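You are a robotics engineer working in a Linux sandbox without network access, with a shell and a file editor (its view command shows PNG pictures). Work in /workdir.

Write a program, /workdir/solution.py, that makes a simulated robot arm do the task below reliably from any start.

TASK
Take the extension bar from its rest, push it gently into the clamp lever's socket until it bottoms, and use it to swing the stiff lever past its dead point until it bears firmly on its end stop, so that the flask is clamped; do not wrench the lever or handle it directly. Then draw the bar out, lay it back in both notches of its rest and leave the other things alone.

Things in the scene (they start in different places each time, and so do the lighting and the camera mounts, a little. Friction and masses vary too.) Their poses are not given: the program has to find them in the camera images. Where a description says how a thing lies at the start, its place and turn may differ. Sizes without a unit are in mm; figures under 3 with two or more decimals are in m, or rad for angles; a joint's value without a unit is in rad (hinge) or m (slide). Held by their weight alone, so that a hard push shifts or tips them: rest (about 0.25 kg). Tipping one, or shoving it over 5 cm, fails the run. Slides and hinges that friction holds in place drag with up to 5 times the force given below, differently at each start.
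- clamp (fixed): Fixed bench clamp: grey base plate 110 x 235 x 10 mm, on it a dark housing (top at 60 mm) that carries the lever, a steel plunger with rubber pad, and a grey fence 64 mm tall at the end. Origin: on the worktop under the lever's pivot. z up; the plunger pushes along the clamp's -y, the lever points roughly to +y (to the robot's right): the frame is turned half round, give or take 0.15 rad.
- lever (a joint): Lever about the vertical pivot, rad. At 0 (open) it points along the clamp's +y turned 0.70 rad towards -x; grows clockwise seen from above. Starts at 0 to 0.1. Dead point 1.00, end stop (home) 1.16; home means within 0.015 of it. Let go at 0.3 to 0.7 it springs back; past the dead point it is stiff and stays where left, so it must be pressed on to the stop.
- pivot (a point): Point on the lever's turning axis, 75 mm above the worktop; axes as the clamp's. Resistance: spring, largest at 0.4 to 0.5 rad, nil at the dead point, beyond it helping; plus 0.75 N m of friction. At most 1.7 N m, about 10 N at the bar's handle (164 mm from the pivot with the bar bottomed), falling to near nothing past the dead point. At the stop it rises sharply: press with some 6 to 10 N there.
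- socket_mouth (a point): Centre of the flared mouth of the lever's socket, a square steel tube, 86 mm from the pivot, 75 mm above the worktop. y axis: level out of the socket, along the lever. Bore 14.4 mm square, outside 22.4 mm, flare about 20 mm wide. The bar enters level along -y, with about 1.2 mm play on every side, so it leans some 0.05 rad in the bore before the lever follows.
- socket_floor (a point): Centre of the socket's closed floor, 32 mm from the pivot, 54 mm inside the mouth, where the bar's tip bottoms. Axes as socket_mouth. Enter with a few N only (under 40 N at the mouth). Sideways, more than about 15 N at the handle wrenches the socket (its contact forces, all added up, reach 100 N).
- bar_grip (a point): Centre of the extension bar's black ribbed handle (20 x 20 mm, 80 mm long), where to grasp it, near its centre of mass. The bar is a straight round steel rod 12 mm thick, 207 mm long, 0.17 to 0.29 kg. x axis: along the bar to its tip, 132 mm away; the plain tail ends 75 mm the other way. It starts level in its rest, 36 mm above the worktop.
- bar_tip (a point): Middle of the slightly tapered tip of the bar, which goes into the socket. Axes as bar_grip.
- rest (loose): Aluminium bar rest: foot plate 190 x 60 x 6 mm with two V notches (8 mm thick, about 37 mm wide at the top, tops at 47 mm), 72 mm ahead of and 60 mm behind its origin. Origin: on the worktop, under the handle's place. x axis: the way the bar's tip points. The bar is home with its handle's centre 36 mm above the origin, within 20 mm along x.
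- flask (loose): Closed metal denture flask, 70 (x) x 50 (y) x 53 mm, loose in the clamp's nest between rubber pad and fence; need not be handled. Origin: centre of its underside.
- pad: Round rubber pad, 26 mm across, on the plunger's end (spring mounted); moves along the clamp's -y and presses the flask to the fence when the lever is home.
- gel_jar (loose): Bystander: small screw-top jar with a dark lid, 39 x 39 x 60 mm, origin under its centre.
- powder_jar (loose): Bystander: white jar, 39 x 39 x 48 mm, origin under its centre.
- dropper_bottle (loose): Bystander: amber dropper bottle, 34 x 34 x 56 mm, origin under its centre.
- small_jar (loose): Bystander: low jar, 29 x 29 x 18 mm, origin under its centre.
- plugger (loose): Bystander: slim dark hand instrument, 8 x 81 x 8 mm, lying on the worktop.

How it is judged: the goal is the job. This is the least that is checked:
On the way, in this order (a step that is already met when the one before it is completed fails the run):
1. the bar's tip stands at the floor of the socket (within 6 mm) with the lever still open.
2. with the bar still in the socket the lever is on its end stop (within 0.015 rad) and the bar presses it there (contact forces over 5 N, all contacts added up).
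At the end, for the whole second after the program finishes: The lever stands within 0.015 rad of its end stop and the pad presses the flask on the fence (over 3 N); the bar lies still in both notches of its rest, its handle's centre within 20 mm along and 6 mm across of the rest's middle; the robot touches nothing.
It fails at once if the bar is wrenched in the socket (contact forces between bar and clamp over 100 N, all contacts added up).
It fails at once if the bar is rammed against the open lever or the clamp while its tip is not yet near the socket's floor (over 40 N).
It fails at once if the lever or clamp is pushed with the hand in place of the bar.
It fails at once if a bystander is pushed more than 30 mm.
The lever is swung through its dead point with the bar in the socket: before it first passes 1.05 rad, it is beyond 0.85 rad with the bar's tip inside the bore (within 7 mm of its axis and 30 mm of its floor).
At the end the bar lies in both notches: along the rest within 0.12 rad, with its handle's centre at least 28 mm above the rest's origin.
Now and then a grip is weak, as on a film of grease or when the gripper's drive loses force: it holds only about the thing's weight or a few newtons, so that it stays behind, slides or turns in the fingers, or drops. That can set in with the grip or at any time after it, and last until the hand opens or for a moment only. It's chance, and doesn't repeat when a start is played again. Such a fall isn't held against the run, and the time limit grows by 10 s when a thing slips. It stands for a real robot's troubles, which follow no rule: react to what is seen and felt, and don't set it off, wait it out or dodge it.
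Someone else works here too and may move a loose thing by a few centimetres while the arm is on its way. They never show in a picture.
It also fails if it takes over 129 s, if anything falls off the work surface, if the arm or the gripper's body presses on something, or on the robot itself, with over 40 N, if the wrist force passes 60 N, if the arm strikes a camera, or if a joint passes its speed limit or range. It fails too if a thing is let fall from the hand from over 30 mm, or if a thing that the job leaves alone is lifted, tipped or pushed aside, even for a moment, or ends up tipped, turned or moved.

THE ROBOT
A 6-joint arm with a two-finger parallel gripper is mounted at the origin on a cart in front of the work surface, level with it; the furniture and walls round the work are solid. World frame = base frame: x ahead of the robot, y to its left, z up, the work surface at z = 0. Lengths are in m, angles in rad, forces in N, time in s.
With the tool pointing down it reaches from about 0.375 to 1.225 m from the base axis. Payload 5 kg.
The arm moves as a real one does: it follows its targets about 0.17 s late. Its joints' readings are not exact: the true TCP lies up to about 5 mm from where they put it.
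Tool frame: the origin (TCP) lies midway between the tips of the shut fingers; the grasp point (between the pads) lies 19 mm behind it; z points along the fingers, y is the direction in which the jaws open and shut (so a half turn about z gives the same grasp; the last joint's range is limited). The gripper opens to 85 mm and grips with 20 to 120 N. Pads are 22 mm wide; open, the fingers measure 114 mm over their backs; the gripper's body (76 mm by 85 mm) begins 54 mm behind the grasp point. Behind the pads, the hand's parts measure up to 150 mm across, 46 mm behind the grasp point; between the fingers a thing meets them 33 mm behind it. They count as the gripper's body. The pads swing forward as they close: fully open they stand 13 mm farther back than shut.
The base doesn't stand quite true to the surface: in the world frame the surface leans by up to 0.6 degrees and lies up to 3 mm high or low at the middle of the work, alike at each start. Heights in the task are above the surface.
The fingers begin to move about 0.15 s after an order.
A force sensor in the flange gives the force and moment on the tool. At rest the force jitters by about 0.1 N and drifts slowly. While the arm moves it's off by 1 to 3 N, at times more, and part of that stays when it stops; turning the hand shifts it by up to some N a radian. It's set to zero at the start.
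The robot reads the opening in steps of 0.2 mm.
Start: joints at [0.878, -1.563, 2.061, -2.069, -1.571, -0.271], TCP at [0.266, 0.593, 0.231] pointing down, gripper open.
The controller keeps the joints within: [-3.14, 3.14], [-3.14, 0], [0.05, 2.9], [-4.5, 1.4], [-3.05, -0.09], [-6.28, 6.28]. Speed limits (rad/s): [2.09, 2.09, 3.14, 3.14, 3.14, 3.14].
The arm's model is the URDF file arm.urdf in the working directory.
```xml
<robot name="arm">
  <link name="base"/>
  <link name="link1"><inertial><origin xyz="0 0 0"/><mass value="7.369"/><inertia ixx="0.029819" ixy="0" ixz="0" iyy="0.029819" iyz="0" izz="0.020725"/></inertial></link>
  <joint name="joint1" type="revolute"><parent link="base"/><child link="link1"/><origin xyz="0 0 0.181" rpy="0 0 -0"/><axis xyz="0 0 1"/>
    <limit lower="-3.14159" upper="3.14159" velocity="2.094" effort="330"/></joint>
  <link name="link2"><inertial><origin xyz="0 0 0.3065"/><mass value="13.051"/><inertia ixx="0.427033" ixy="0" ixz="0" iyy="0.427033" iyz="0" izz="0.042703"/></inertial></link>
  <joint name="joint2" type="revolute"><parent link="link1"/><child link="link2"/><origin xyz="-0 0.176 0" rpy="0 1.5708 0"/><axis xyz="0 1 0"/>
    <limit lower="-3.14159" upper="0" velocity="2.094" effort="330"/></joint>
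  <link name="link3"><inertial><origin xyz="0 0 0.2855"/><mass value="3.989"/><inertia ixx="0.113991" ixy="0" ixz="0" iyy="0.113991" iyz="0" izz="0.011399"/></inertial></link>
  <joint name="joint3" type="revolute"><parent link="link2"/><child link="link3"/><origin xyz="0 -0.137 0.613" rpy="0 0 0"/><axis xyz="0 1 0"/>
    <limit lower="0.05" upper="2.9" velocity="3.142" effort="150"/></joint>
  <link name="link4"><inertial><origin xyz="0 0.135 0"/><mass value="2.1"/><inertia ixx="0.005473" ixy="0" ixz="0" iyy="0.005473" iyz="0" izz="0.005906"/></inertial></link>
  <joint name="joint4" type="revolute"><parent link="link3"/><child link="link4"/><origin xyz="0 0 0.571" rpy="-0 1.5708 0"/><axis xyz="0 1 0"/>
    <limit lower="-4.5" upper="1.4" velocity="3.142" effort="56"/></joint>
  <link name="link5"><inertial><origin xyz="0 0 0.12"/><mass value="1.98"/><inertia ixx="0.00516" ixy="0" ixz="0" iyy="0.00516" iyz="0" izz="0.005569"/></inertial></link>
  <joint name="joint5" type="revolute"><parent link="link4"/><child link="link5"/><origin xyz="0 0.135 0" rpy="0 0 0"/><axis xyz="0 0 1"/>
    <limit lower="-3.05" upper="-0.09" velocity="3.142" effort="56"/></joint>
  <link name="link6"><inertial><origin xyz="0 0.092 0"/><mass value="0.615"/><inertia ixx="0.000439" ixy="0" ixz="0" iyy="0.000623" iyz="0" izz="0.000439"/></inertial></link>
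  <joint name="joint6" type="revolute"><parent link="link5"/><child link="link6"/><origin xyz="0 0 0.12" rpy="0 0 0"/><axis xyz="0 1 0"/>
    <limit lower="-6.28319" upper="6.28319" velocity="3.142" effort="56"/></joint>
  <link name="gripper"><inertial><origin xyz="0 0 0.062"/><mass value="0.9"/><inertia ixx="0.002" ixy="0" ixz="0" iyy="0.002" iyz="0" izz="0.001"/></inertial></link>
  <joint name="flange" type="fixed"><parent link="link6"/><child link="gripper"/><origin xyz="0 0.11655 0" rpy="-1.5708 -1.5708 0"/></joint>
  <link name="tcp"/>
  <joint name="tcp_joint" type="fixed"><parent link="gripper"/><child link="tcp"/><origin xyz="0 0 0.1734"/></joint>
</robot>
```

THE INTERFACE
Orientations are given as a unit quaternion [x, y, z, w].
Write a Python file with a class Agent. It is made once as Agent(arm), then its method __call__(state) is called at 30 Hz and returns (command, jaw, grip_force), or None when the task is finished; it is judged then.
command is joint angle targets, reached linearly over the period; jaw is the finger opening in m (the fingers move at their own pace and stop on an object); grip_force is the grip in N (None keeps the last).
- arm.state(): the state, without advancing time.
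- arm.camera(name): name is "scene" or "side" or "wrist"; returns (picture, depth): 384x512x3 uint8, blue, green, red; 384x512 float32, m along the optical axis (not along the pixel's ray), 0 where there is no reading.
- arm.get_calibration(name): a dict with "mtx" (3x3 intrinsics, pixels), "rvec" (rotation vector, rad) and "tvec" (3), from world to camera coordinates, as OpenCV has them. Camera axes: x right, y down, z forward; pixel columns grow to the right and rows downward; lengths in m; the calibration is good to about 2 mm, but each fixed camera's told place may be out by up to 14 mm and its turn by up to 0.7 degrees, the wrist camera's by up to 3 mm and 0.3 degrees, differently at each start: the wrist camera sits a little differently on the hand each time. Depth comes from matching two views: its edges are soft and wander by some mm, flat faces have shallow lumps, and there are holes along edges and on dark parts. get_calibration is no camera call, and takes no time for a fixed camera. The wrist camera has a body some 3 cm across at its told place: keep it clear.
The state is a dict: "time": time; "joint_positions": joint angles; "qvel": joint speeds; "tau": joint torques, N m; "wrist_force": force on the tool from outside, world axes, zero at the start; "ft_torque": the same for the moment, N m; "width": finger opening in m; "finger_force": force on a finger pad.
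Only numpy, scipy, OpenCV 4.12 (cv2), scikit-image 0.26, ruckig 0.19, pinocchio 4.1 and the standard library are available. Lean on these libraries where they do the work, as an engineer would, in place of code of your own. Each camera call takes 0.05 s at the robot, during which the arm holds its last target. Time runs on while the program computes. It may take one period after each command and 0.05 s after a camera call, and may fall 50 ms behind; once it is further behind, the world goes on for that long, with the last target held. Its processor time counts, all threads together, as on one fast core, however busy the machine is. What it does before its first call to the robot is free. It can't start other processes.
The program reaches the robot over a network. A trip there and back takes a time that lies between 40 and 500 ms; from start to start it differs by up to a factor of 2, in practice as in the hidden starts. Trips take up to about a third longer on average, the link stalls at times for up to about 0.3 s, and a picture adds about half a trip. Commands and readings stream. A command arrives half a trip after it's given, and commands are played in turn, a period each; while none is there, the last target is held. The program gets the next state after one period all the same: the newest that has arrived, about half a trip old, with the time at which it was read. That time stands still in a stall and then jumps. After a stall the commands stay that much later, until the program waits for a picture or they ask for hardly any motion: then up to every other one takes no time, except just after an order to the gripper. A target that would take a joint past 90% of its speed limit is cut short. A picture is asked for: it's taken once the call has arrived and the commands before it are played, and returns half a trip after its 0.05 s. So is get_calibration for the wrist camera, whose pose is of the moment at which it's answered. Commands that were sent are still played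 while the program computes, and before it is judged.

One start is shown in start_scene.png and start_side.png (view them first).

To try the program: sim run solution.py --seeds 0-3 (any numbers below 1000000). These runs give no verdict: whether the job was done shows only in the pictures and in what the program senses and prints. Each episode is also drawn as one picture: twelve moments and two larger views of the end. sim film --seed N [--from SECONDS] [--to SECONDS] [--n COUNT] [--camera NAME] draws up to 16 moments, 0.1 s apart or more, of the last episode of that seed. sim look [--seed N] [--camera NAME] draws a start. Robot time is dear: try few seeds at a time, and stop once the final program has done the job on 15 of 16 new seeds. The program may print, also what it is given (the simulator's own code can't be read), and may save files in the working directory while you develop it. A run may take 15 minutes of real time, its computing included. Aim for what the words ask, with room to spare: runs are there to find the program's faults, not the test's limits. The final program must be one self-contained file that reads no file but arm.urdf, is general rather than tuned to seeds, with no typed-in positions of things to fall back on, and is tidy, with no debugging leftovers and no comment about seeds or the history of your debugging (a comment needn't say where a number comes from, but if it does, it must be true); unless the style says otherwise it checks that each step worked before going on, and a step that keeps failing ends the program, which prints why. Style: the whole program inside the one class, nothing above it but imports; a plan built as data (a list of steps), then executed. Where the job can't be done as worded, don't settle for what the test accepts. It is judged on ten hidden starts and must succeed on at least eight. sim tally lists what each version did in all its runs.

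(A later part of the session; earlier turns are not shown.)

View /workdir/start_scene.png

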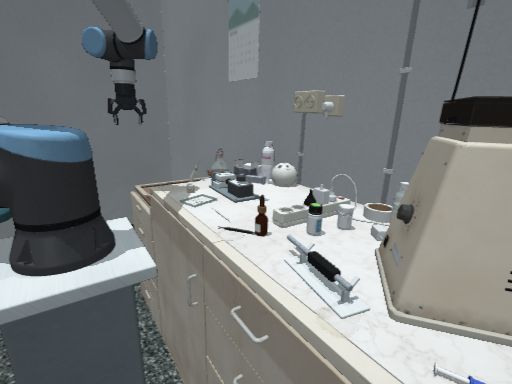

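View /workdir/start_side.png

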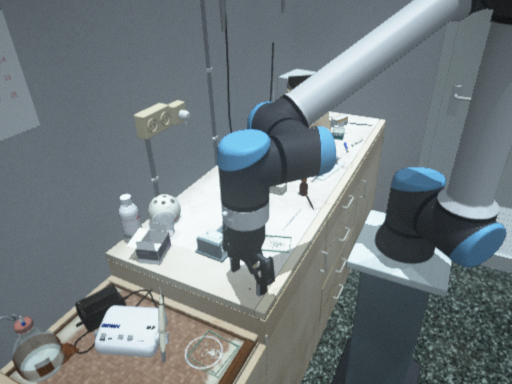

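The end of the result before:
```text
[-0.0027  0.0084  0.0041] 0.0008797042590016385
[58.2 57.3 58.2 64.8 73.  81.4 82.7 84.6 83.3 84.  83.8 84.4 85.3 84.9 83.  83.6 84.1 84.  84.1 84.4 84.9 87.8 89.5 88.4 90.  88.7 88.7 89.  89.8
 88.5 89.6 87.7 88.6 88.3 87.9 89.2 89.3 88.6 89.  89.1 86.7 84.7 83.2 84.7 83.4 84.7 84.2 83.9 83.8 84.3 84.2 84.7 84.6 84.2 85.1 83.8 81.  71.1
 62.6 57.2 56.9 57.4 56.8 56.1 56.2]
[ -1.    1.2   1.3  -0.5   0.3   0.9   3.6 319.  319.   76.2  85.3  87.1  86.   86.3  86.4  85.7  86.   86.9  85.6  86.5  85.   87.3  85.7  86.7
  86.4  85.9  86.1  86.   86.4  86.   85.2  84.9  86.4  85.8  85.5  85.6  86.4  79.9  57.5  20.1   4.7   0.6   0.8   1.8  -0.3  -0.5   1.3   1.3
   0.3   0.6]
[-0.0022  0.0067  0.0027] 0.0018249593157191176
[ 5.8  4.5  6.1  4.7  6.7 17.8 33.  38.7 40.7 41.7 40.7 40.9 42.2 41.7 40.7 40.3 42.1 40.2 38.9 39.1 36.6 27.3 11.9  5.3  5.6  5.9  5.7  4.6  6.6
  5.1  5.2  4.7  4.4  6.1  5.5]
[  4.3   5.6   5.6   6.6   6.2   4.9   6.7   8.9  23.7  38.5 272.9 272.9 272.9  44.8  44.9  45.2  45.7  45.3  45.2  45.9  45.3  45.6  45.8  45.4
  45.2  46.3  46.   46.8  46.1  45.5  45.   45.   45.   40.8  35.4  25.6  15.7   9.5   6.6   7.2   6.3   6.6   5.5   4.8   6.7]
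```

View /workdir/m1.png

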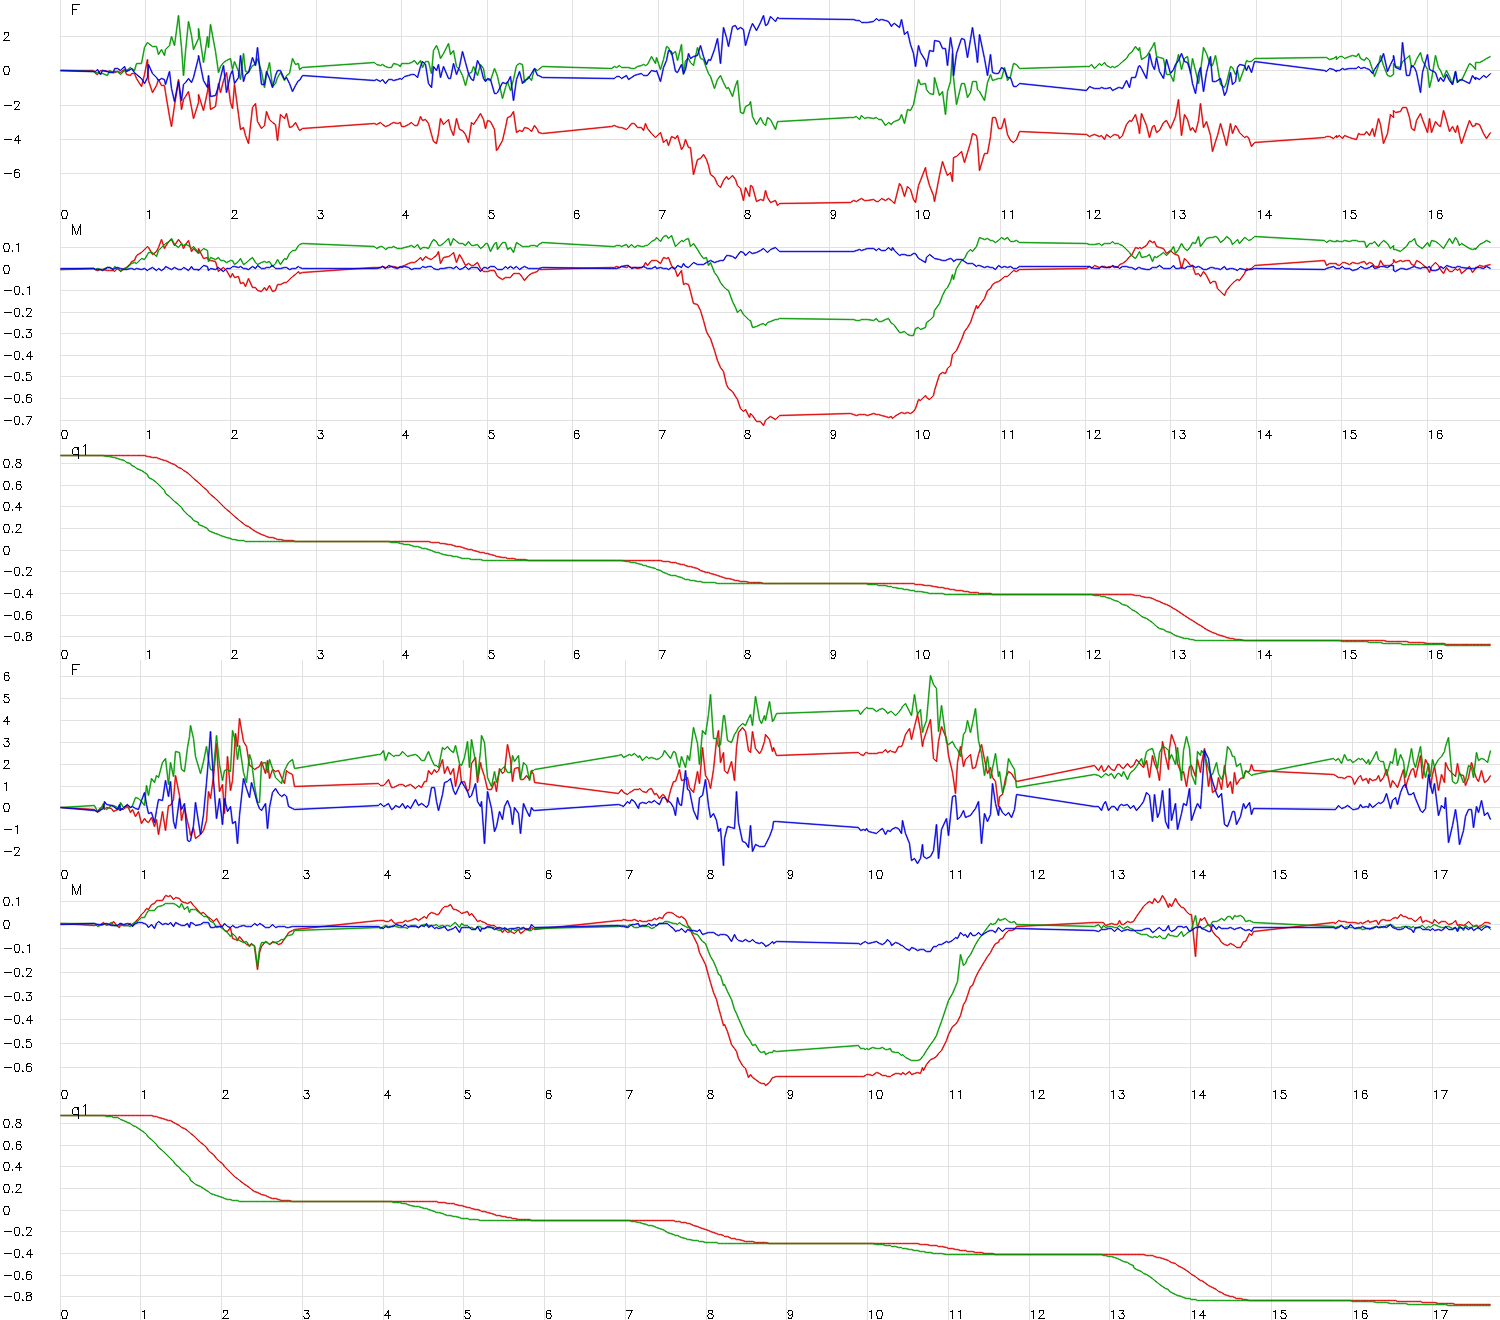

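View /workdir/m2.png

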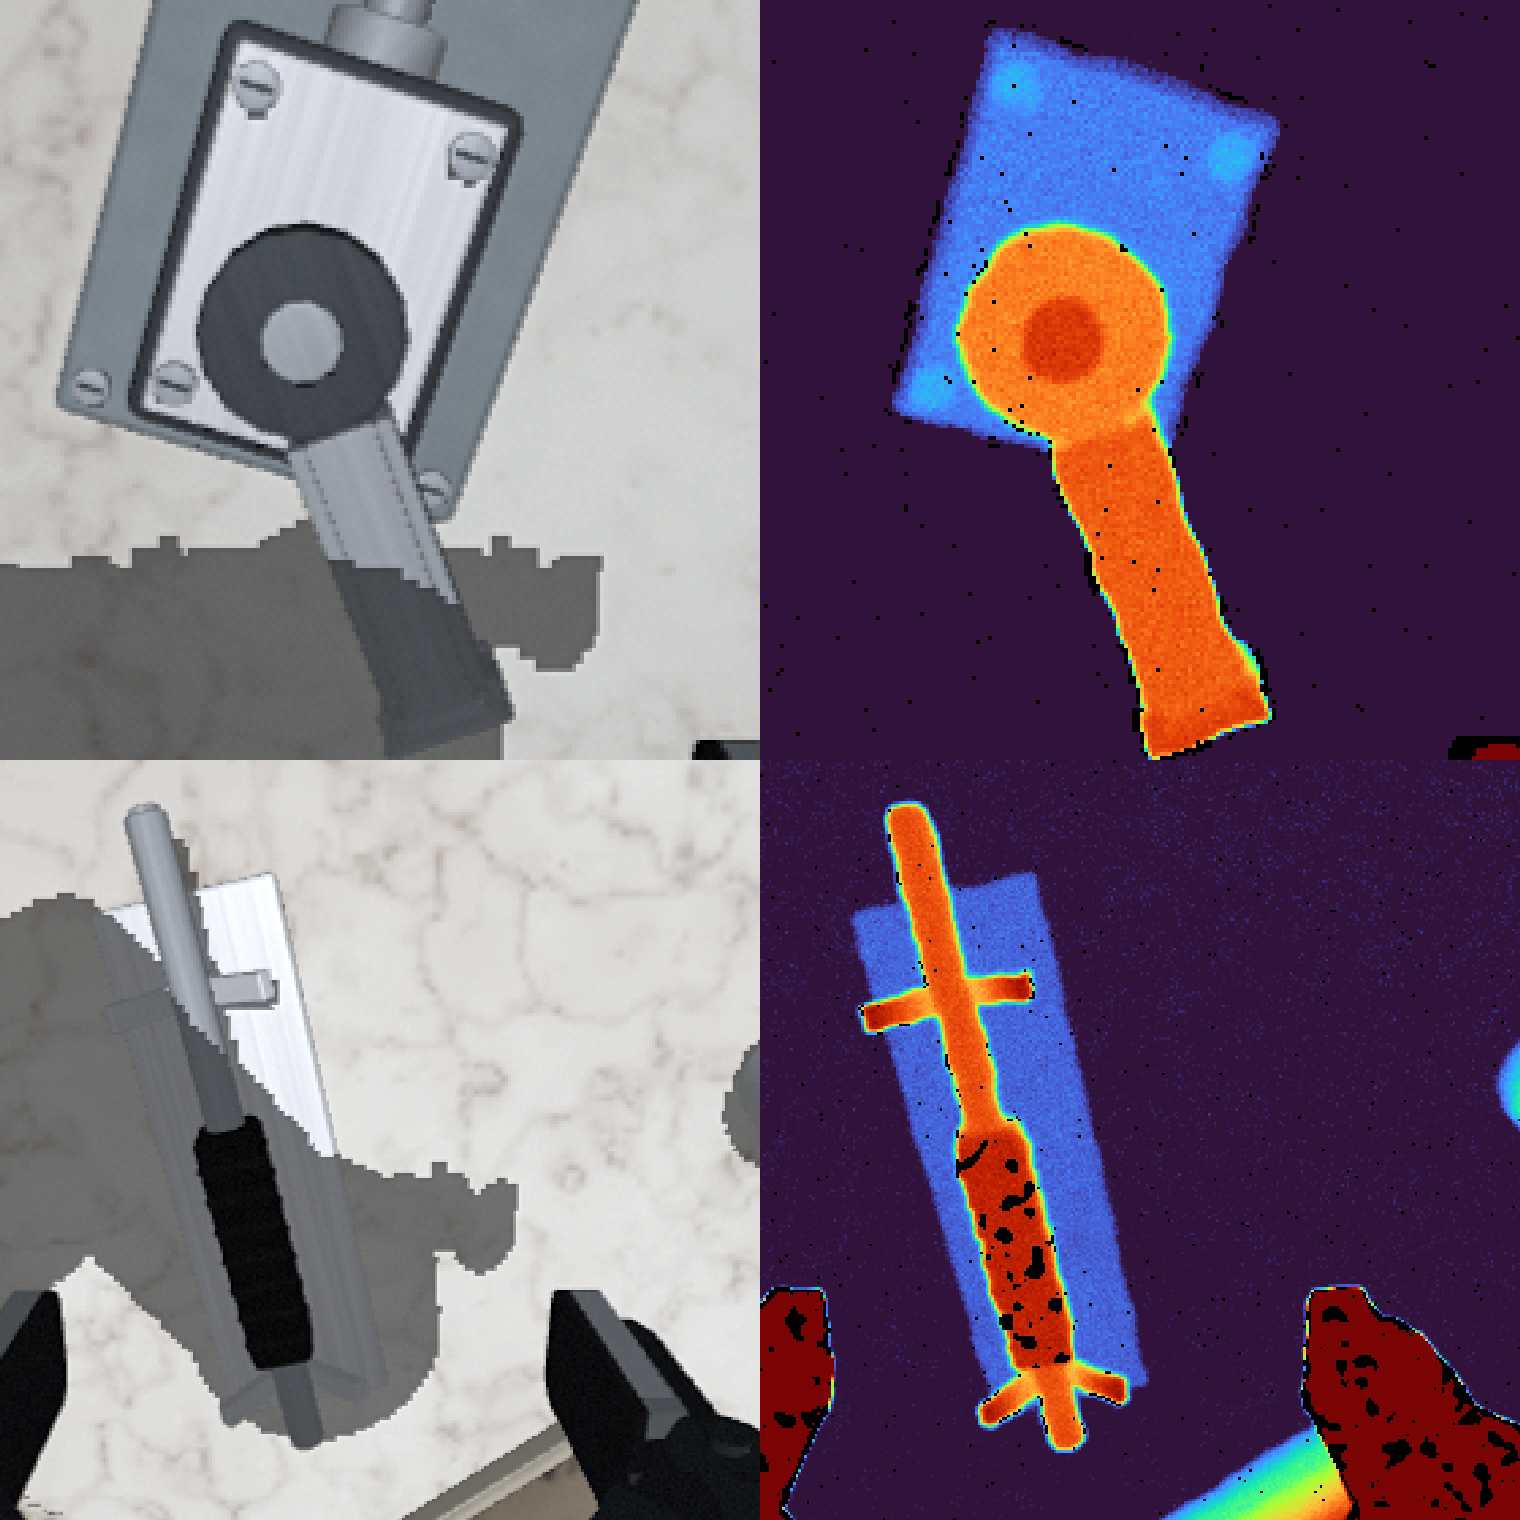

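```bash
cd /workdir; cat > dev/p0.py <<'E'
import sys; sys.path.insert(0,'dev')
from u import *
from scipy import ndimage as ni
def prep(im,dp,K,T):
    idx=ni.distance_transform_edt(dp==0,return_distances=False,return_indices=True);dp=dp[tuple(idx)]
    P=cloud(dp,K,T);Q=P[::4,::4].reshape(-1,3);c=np.zeros(3);A=np.c_[Q[:,:2],np.ones(len(Q))]
    c[2]=np.median(Q[abs(Q[:,2])<.015,2])
    for t in(.006,.003,.002,.002):
        k=abs(A@c-Q[:,2])<t;c=np.linalg.lstsq(A[k],Q[k,2],rcond=None)[0]
    print(c,(A@c-Q[:,2])[k].std())
    return P,P[...,2]-P[...,:2]@c[:2]-c[2],c
S,L,fx=pickle.load(open(f'data/e1_1.pkl','rb'))
o=[]
for i,ctr,yaw,z,lo,hi in [(1,(.535,.165),-.29,.085,.07,.095),(0,(.555,.235),-.29,.01,0,.02),(5,(.44,-.275),.2,.006,0,.012),(5,(.44,-.275),.2,.042,.025,.05)]:
    im,dp,cal,st,q=S[i];K=cal['mtx'];T=campose(cal);P,h,c=prep(im,dp,K,T)
    v,u=np.mgrid[:900,:400];a=(u-200)/3000;b=(450-v)/3000
    x=ctr[0]+a*np.cos(yaw)-b*np.sin(yaw);y=ctr[1]+a*np.sin(yaw)+b*np.cos(yaw)
    W=np.stack([x,y,x*c[0]+y*c[1]+c[2]+z],-1);C=(W-T[:3,3])@T[:3,:3]@K.T;m=(C[...,:2]/C[...,2:]).astype(np.float32)
    cm=cv2.applyColorMap((np.clip((h-lo)/(hi-lo),0,1)*255).astype(np.uint8),cv2.COLORMAP_TURBO)
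    r=np.vstack([cv2.remap(x,m,None,1) for x in(cv2.convertScaleAbs(im,alpha=1.6),cm)]);o.append(r)
cv2.imwrite('m.png',np.hstack(o))
E
python3 dev/p0.py
```

View /workdir/m.png

```text
[-0.0025  0.0085  0.004 ] 0.0007296001983520652
[-0.0025  0.0086  0.0047] 0.0008304150760988352
[-0.0021  0.0085  0.0026] 0.0007082260197401383
[-0.0021  0.0085  0.0026] 0.0007082260197401383
```

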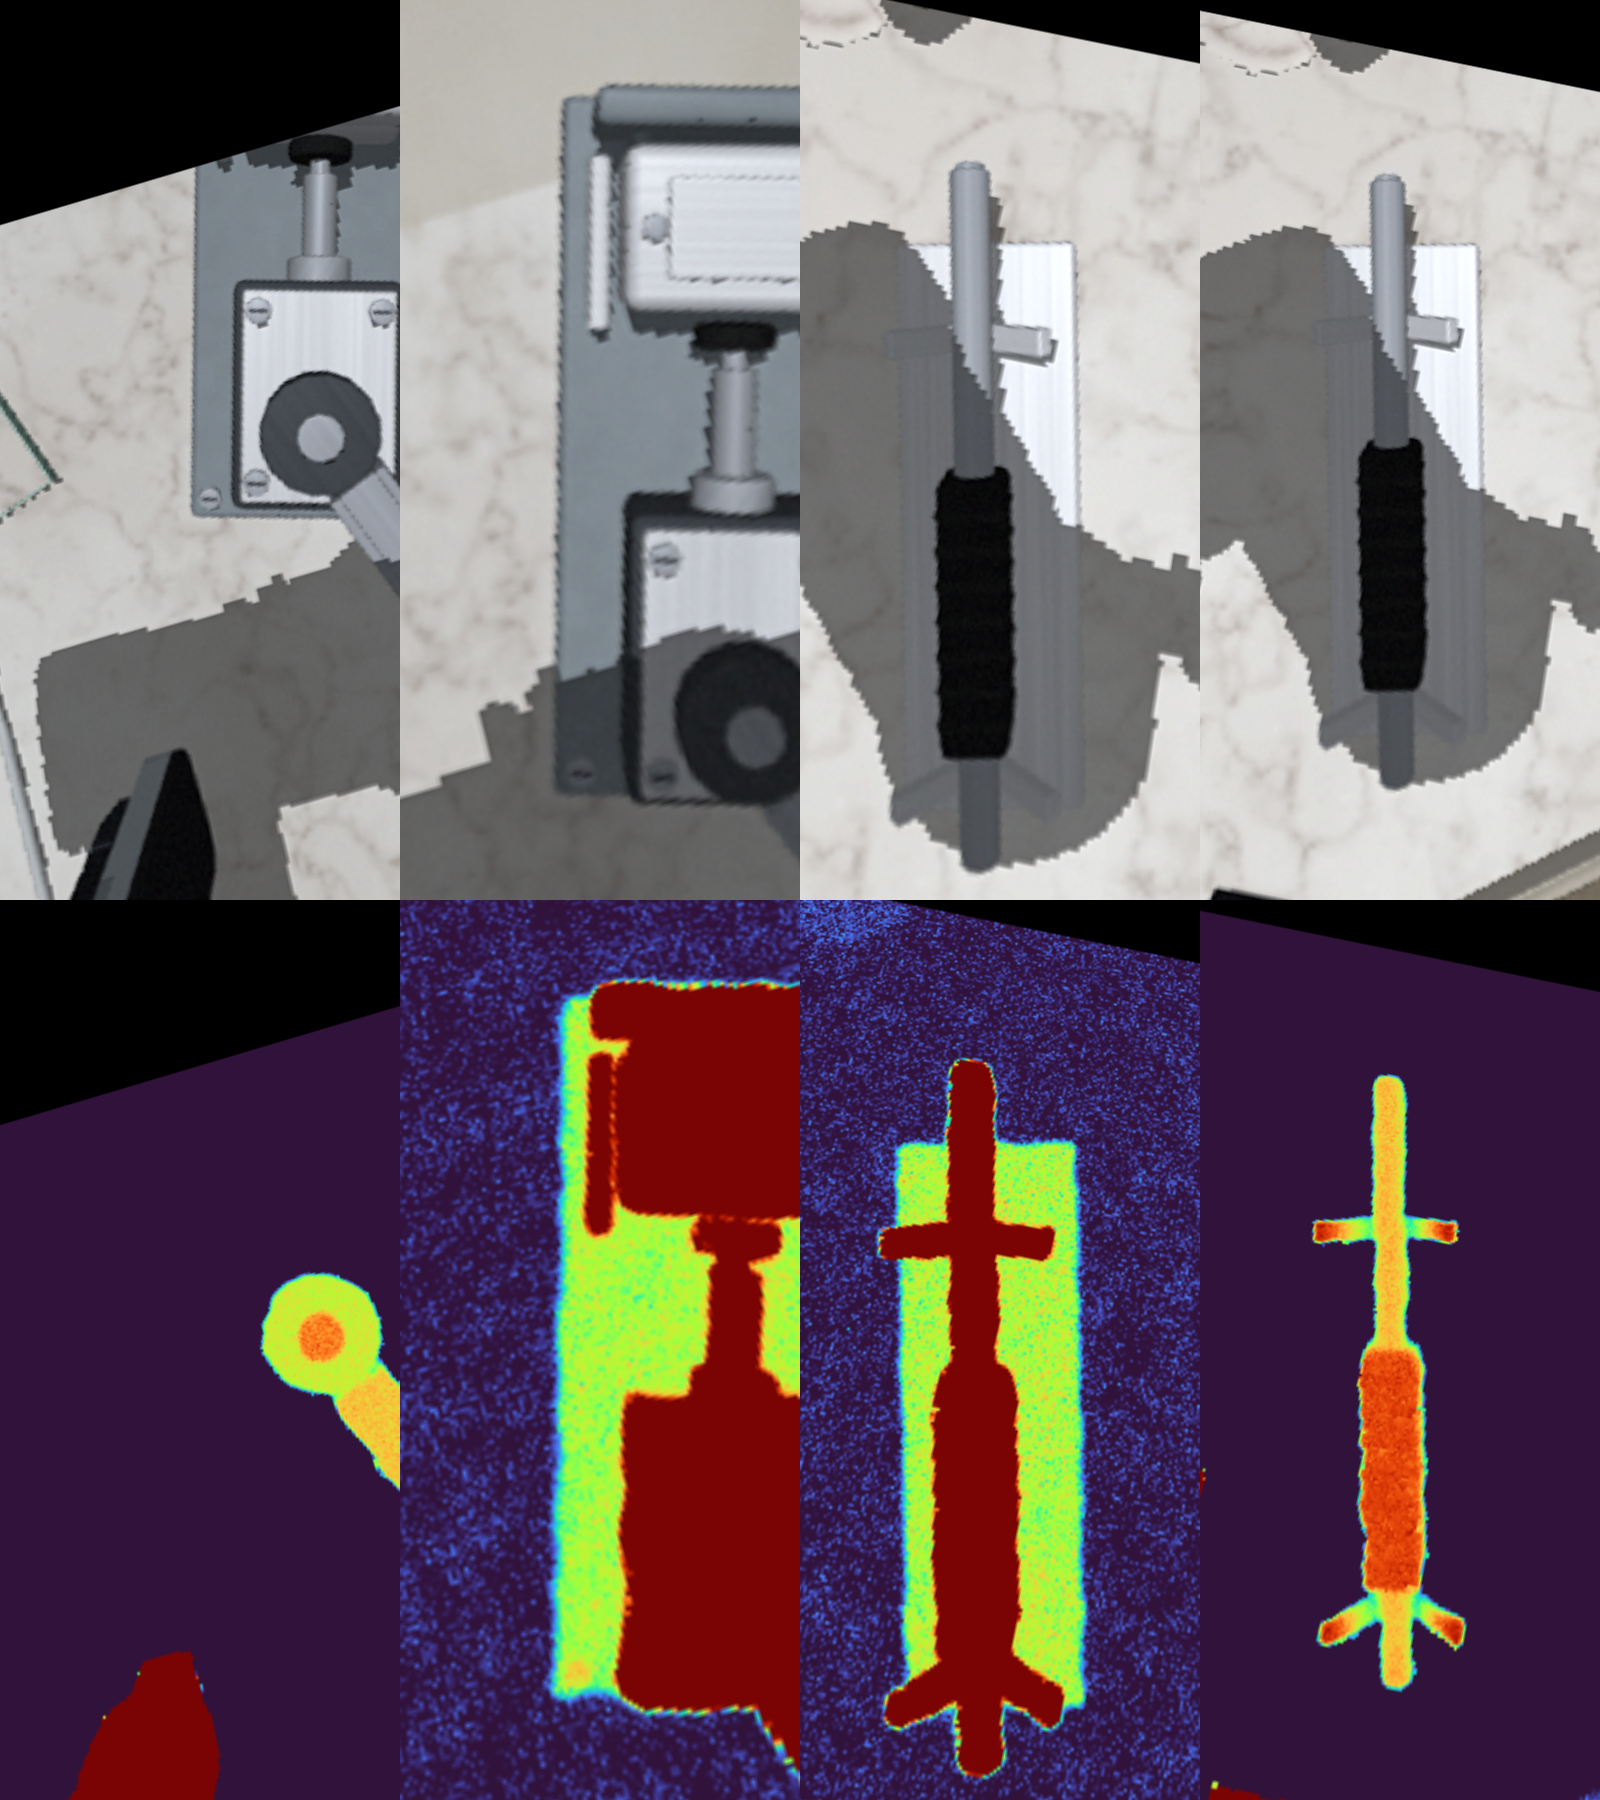

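```bash
cd /workdir; cat > dev/perc.py <<'E'
from types import SimpleNamespace

import cv2
import numpy as np
import pinocchio as pin
from scipy import ndimage, optimize
from skimage import measure


class Perc:
    TIP, TAIL, HANDLE, ROD_RADIUS = 0.132, 0.075, 0.040, 0.006
    MOUTH, FLOOR, SOCKET_HEIGHT = 0.086, 0.032, 0.075
    OPEN_TURN, HOME = 0.70, 1.16
    
    @staticmethod
    def frame(x=0.0, y=0.0, z=0.0, yaw=0.0):
        return pin.SE3(pin.utils.rotate("z", yaw), np.array([x, y, z], float))

    @staticmethod
    def heading(pose):
        return np.arctan2(pose.rotation[1, 0], pose.rotation[0, 0])

    @staticmethod
    def local(pose, points):
        return (points - pose.translation) @ pose.rotation

    @staticmethod
    def aimed(origin, ahead, up):
        x = ahead / np.linalg.norm(ahead)
        y = np.cross(up, x)
        y /= np.linalg.norm(y)
        return pin.SE3(np.column_stack([x, y, np.cross(x, y)]), np.array(origin, float))

    def make_view(self, picture, depth, hand):
        """Turn a wrist picture into world points, with the worktop's plane fitted to them."""
        camera = hand * self.mount
        nearest = ndimage.distance_transform_edt(depth == 0, return_distances=False, return_indices=True)
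        depth = depth[tuple(nearest)]
        points = (self.rays * depth[..., None]) @ camera.rotation.T + camera.translation
        sample = points[::4, ::4].reshape(-1, 3)
        sample = sample[np.abs(sample[:, 2]) < 0.015]
        design = np.column_stack([sample[:, :2], np.ones(len(sample))])
        plane = np.array([0.0, 0.0, np.median(sample[:, 2])])
        for band in (0.006, 0.003, 0.002, 0.002):
            on = np.abs(design @ plane - sample[:, 2]) < band
            plane = np.linalg.lstsq(design[on], sample[on, 2], rcond=None)[0]
        bench = self.aimed([0, 0, plane[2]], np.array([1, 0, plane[0]]), np.array([-plane[0], -plane[1], 1]))
        height = ((points - bench.translation) @ bench.rotation[:, 2]).astype(np.float32)
        return SimpleNamespace(hand=hand, camera=camera, bench=bench, points=points, height=height,
                               depth=depth, grey=picture.max(axis=2))

    @staticmethod
    def box(x, y, centre, half_x, half_y):
        """Signed distance to a rectangle that lies on the x axis."""
        dx, dy = np.abs(x - centre) - half_x, np.abs(y) - half_y
        return np.hypot(np.maximum(dx, 0), np.maximum(dy, 0)) + np.minimum(np.maximum(dx, dy), 0)

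    def lever_outline(self, x, y):
        tube = self.box(x, y, -self.MOUTH / 2, self.MOUTH / 2, 0.0112 + 0.25 * np.clip(-x - 0.075, 0, 0.011))
        return np.minimum(tube, np.hypot(x, y) - 0.020)

    def clamp_outline(self, x, y):
        return self.box(x, y, 0.0775, 0.1175, 0.055)

    def rest_outline(self, x, y):
        return self.box(x, y, 0.010, 0.095, 0.030)

    def find_flat(self, view, outline, top, drop, yaws, near=None):
        """Pose of a flat part with the given outline whose top face lies at the given height."""
        cell, reach = 0.002, 0.21
        smooth = cv2.GaussianBlur(view.height, (0, 0), 0.8)
        ground, hidden = smooth < top - drop, smooth > top + drop + 0.002
        hidden = ndimage.binary_dilation(hidden, iterations=2)
        evidence = np.where(hidden, 0, np.where(ground, -1, 1)).astype(np.float32)
        # Homography from the plane of the top face to the picture.
        face = view.camera.actInv(view.bench * self.frame(z=top))
        project = self.intrinsics @ np.column_stack([face.rotation[:, :2], face.translation])
        centre = self.local(view.bench, view.hand.translation if near is None else near)[:2]
        span = 0.40 if near is None else 0.06
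        size = int((span + reach) / cell)
        grid = np.array([[cell, 0, centre[0] - size * cell], [0, cell, centre[1] - size * cell], [0, 0, 1]])
        plan_view = cv2.warpPerspective(evidence, project @ grid, (2 * size + 1,) * 2,
                                        flags=cv2.INTER_LINEAR | cv2.WARP_INVERSE_MAP)
        half = int(reach / cell)
        gy, gx = np.mgrid[-half:half + 1, -half:half + 1] * cell
        best = (-np.inf, None)
        for yaw in yaws:
            distance = outline(gx * np.cos(yaw) + gy * np.sin(yaw), gy * np.cos(yaw) - gx * np.sin(yaw))
            inside, around = (distance < 0) & (distance > -0.012), (distance > 0) & (distance < 0.012)
            template = (inside / inside.sum() - around / around.sum()).astype(np.float32) / 2
            _, score, _, (column, row) = cv2.minMaxLoc(cv2.matchTemplate(plan_view, template, cv2.TM_CCORR))
            if score > best[0]:
                best = (score, [*(grid @ [column + half, row + half, 1])[:2], yaw, 0.0])
        score, guess = best
        edge = np.vstack(measure.find_contours(smooth, top - drop, mask=~hidden) + [np.empty((0, 2))])
        edge = np.column_stack([edge[:, ::-1], np.ones(len(edge))]) @ np.linalg.inv(project).T
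        edge = edge[:, :2] / edge[:, 2:]

        def misfit(p, edge):
            x, y = (edge - p[:2]).T
            return outline(x * np.cos(p[2]) + y * np.sin(p[2]), y * np.cos(p[2]) - x * np.sin(p[2])) - p[3]

        edge = edge[np.abs(misfit(guess, edge)) < 0.006]
        if len(edge) < 100:
            return None
        fit = optimize.least_squares(misfit, guess, args=(edge,), loss="cauchy", f_scale=0.001, x_scale=[1, 1, 10, 1])
        self.dbg=(round(score,2),len(edge),round(fit.x[3]*1e3,2),round(np.median(np.abs(fit.fun))*1e3,2))
        return view.bench * self.frame(fit.x[0], fit.x[1], 0.0, fit.x[2])

    def fit_bar(self, view, bar, reach=0.016):
        """Refine a guess of the bar's pose; None unless both its handle and its rod are seen."""
        close = np.linalg.norm(view.points - bar.translation, axis=2) < 0.16
        points, grey = view.points[close], view.grey[close]
        rays = points - view.camera.translation
        rays /= np.linalg.norm(rays, axis=1, keepdims=True)
        for radius in (reach, 0.011, 0.008, 0.0075):
            x, y, z = self.local(bar, points).T
            off = np.hypot(y, z)
            handle = (np.abs(x) < 0.035) & (np.abs(y) < 0.008) & (off < radius + 0.007)
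            rod = (x > 0.048) & (x < self.TIP - 0.004) & (off < radius)
            if handle.sum() < 30 or rod.sum() < 100:
                return None
            tail = (x < -0.046) & (x > 0.004 - self.TAIL) & (off < radius)
            # Seen from any side, a rod's surface lies pi/4 of its radius before its axis on average.
            axis = self.local(bar, points[rod | tail] + rays[rod | tail] * self.ROD_RADIUS * np.pi / 4)
            slope, offset = np.polyfit(axis[:, 0], axis[:, 1:], 1)
            black = grey < (np.median(grey[handle]) + np.percentile(grey[rod], 25)) / 2
            black &= (np.abs(x) < 0.075) & (np.abs(y) < 0.008) & (off < radius + 0.007) & (z > 0.002)
            if black.sum()<30: return None
            shift = np.percentile(x[black], 99) - self.HANDLE
            bar = bar * self.aimed([shift, *(offset + slope * shift)], np.array([1, *slope]), np.array([0, 0, 1.0]))
        self.dbg=(handle.sum(),rod.sum(),np.median(grey[handle]),np.percentile(grey[rod], 25),np.percentile(x[rod],99))
        return bar
E
cat > dev/p1.py <<'E'
import sys,time; sys.path.insert(0,'dev')
from u import *
from perc import *
for f in (1,2):
  S,L,fx=pickle.load(open(f'data/e1_{f}.pkl','rb'))
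  a=Perc();im,dp,cal,st,q=S[0];a.intrinsics=cal['mtx'];a.mount=pin.SE3(np.linalg.inv(fk(st['joint_positions']))@campose(cal))
  v,u=np.mgrid[:384,:512];a.rays=np.stack([u,v,u*0+1],-1)@np.linalg.inv(a.intrinsics).T
  def sh(n,p): print(n,None if p is None else (p.translation*1e3,round(a.heading(p),4),round(p.rotation[2,0],3),a.dbg),round(time.time()-t0,3))
  for i,(im,dp,cal,st,q) in enumerate(S):
    t0=time.time();V=a.make_view(im,dp,pin.SE3(fk(st['joint_positions'])));print(f,i,time.time()-t0)
    if i<4:
      p=a.find_flat(V,a.lever_outline,.085,.005,np.pi/2+.65+np.arange(-.4,.41,.08));sh('lever',p)
      c=a.find_flat(V,a.clamp_outline,.010,.005,np.pi/2+np.arange(-.32,.33,.04),p.translation);sh('clamp',c)
      if c is not None:print('   ',c.actInv(p).translation*1e3,.7+a.heading(c)-a.heading(p))
    else:
      r=a.find_flat(V,a.rest_outline,.006,.003,np.pi/2+np.arange(-.4,.41,.05));sh('rest',r)
      b=a.fit_bar(V,r*a.frame(z=.036));sh('bar',b);print('   ',r.actInv(b).translation*1e3)
      x,y,z=a.local(r,V.points.reshape(-1,3)).T;k=(abs(abs(y)-.018)<.005)&(z>.036)&(z<.05)
      print('   notch',np.median(x[k&(x>.05)&(x<.1)]),np.median(x[k&(x<-.045)&(x>-.1)]))
E
OMP_NUM_THREADS=1 python3 dev/p1.py
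```

```text
1 0 0.030394792556762695
lever (array([574.1684, 161.3262,   4.5953]), np.float64(1.9233), np.float64(0.009), (0.85, 257, np.float64(-1.18), np.float64(0.64))) 0.112
clamp (array([571.0718, 150.4683,   4.5101]), np.float64(1.2672), np.float64(0.007), (0.6, 388, np.float64(-0.59), np.float64(0.42))) 0.175
    [11.2875  0.2911 -0.    ] 0.043854462160820784
1 1 0.021800518035888672
lever (array([574.9589, 159.4424,   3.9211]), np.float64(1.9185), np.float64(0.009), (0.87, 422, np.float64(-0.89), np.float64(0.37))) 0.097
clamp (array([571.9738, 150.3083,   3.8505]), np.float64(1.2684), np.float64(0.007), (0.5, 507, np.float64(-0.68), np.float64(0.24))) 0.167
    [ 9.6089 -0.1296  0.    ] 0.04995151761109762
1 2 0.02624797821044922
lever (array([576.7759, 155.5493,   3.1741]), np.float64(1.9286), np.float64(0.007), (0.89, 435, np.float64(-0.68), np.float64(0.46))) 0.11
clamp (array([573.6982, 147.63  ,   3.1057]), np.float64(1.2704), np.float64(0.008), (0.58, 607, np.float64(-0.66), np.float64(0.28))) 0.17
    [ 8.4757 -0.5962  0.    ] 0.04176872118928521
1 3 0.022245168685913086
lever (array([572.4547, 153.3487,   4.3234]), np.float64(1.9326), np.float64(0.009), (0.41, 156, np.float64(-0.5), np.float64(0.26))) 0.097
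clamp (array([568.9346, 147.7575,   4.2851]), np.float64(1.2748), np.float64(0.007), (0.15, 108, np.float64(-0.93), np.float64(0.3))) 0.167
    [ 6.3749 -1.7365  0.    ] 0.04229841869458917
1 4 0.026871442794799805
rest (array([ 443.4748, -310.0848,   -0.1254]), np.float64(1.7872), np.float64(0.009), (0.74, 343, np.float64(-0.22), np.float64(0.45))) 0.137
bar (array([ 444.7901, -314.1493,   33.6772]), np.float64(1.7913), np.float64(0.005), (np.int64(672), np.int64(411), np.float64(8.0), np.float64(59.5), np.float64(0.12700237647926602))) 0.158
    [-3.9509 -0.4014 33.8392]
   notch 0.07565092697861414 -0.055153701808648585
1 5 0.027910232543945312
rest (array([ 444.1833, -310.4259,   -0.9383]), np.float64(1.7867), np.float64(0.009), (0.75, 497, np.float64(-0.32), np.float64(0.25))) 0.131
bar (array([ 444.5882, -314.3912,   34.6668]), np.float64(1.7856), np.float64(0.005), (np.int64(1489), np.int64(1512), np.float64(7.0), np.float64(63.0), np.float64(0.1271810892109006))) 0.159
    [-3.6472  0.4623 35.6384]
   notch 0.0760376026564016 -0.05443032985630785
2 0 0.020978450775146484
lever (array([528.6552, 235.0062,   3.9258]), np.float64(2.3826), np.float64(0.005), (0.9, 303, np.float64(-0.65), np.float64(0.35))) 0.088
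clamp (array([529.3219, 225.8691,   3.8492]), np.float64(1.7497), np.float64(0.008), (0.55, 431, np.float64(-0.64), np.float64(0.37))) 0.152
    [ 9.1102 -0.9701 -0.    ] 0.06707136941645375
2 1 0.030681848526000977
lever (array([528.6314, 233.3273,   3.374 ]), np.float64(2.3824), np.float64(0.005), (0.88, 533, np.float64(-0.57), np.float64(0.48))) 0.105
clamp (array([529.7273, 224.3669,   3.3   ]), np.float64(1.7492), np.float64(0.008), (0.31, 335, np.float64(-0.6), np.float64(0.27))) 0.171
    [ 9.013  -0.5118 -0.    ] 0.06681505367257001
2 2 0.020699739456176758
lever (array([530.9259, 228.3533,   2.8527]), np.float64(2.3913), np.float64(0.003), (0.74, 295, np.float64(0.03), np.float64(0.36))) 0.085
clamp (array([531.719 , 220.2594,   2.7784]), np.float64(1.7517), np.float64(0.009), (0.35, 320, np.float64(-0.72), np.float64(0.29))) 0.151
    [ 8.1048 -0.6765  0.    ] 0.060492821880879344
2 3 0.02126932144165039
lever (array([ 658.626 , -129.283 ,    0.7091]), np.float64(1.8012), np.float64(0.008), (0.4, 103, np.float64(-1.47), np.float64(1.33))) 0.09
clamp None 0.145
2 4 0.019541025161743164
rest (array([ 383.414 , -262.4432,   -1.0819]), np.float64(1.3572), np.float64(0.008), (0.74, 372, np.float64(-0.16), np.float64(0.37))) 0.109
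bar (array([ 385.262 , -255.097 ,   32.1231]), np.float64(1.3674), np.float64(0.017), (np.int64(754), np.int64(569), np.float64(35.0), np.float64(59.0), np.float64(0.12706361940697902))) 0.125
    [ 7.8507 -0.21   33.1402]
   notch 0.07550647784985484 -0.05574738545289752
2 5 0.0200345516204834
rest (array([ 383.6797, -263.4491,   -1.6239]), np.float64(1.3628), np.float64(0.008), (0.71, 534, np.float64(-0.29), np.float64(0.26))) 0.113
bar (array([ 384.7421, -255.1554,   33.6269]), np.float64(1.3599), np.float64(0.01), (np.int64(1831), np.int64(1552), np.float64(18.0), np.float64(52.0), np.float64(0.11368937416773527))) 0.137
    [ 8.6228  0.7062 35.1808]
   notch 0.07590234778599725 -0.055241420392664796
```

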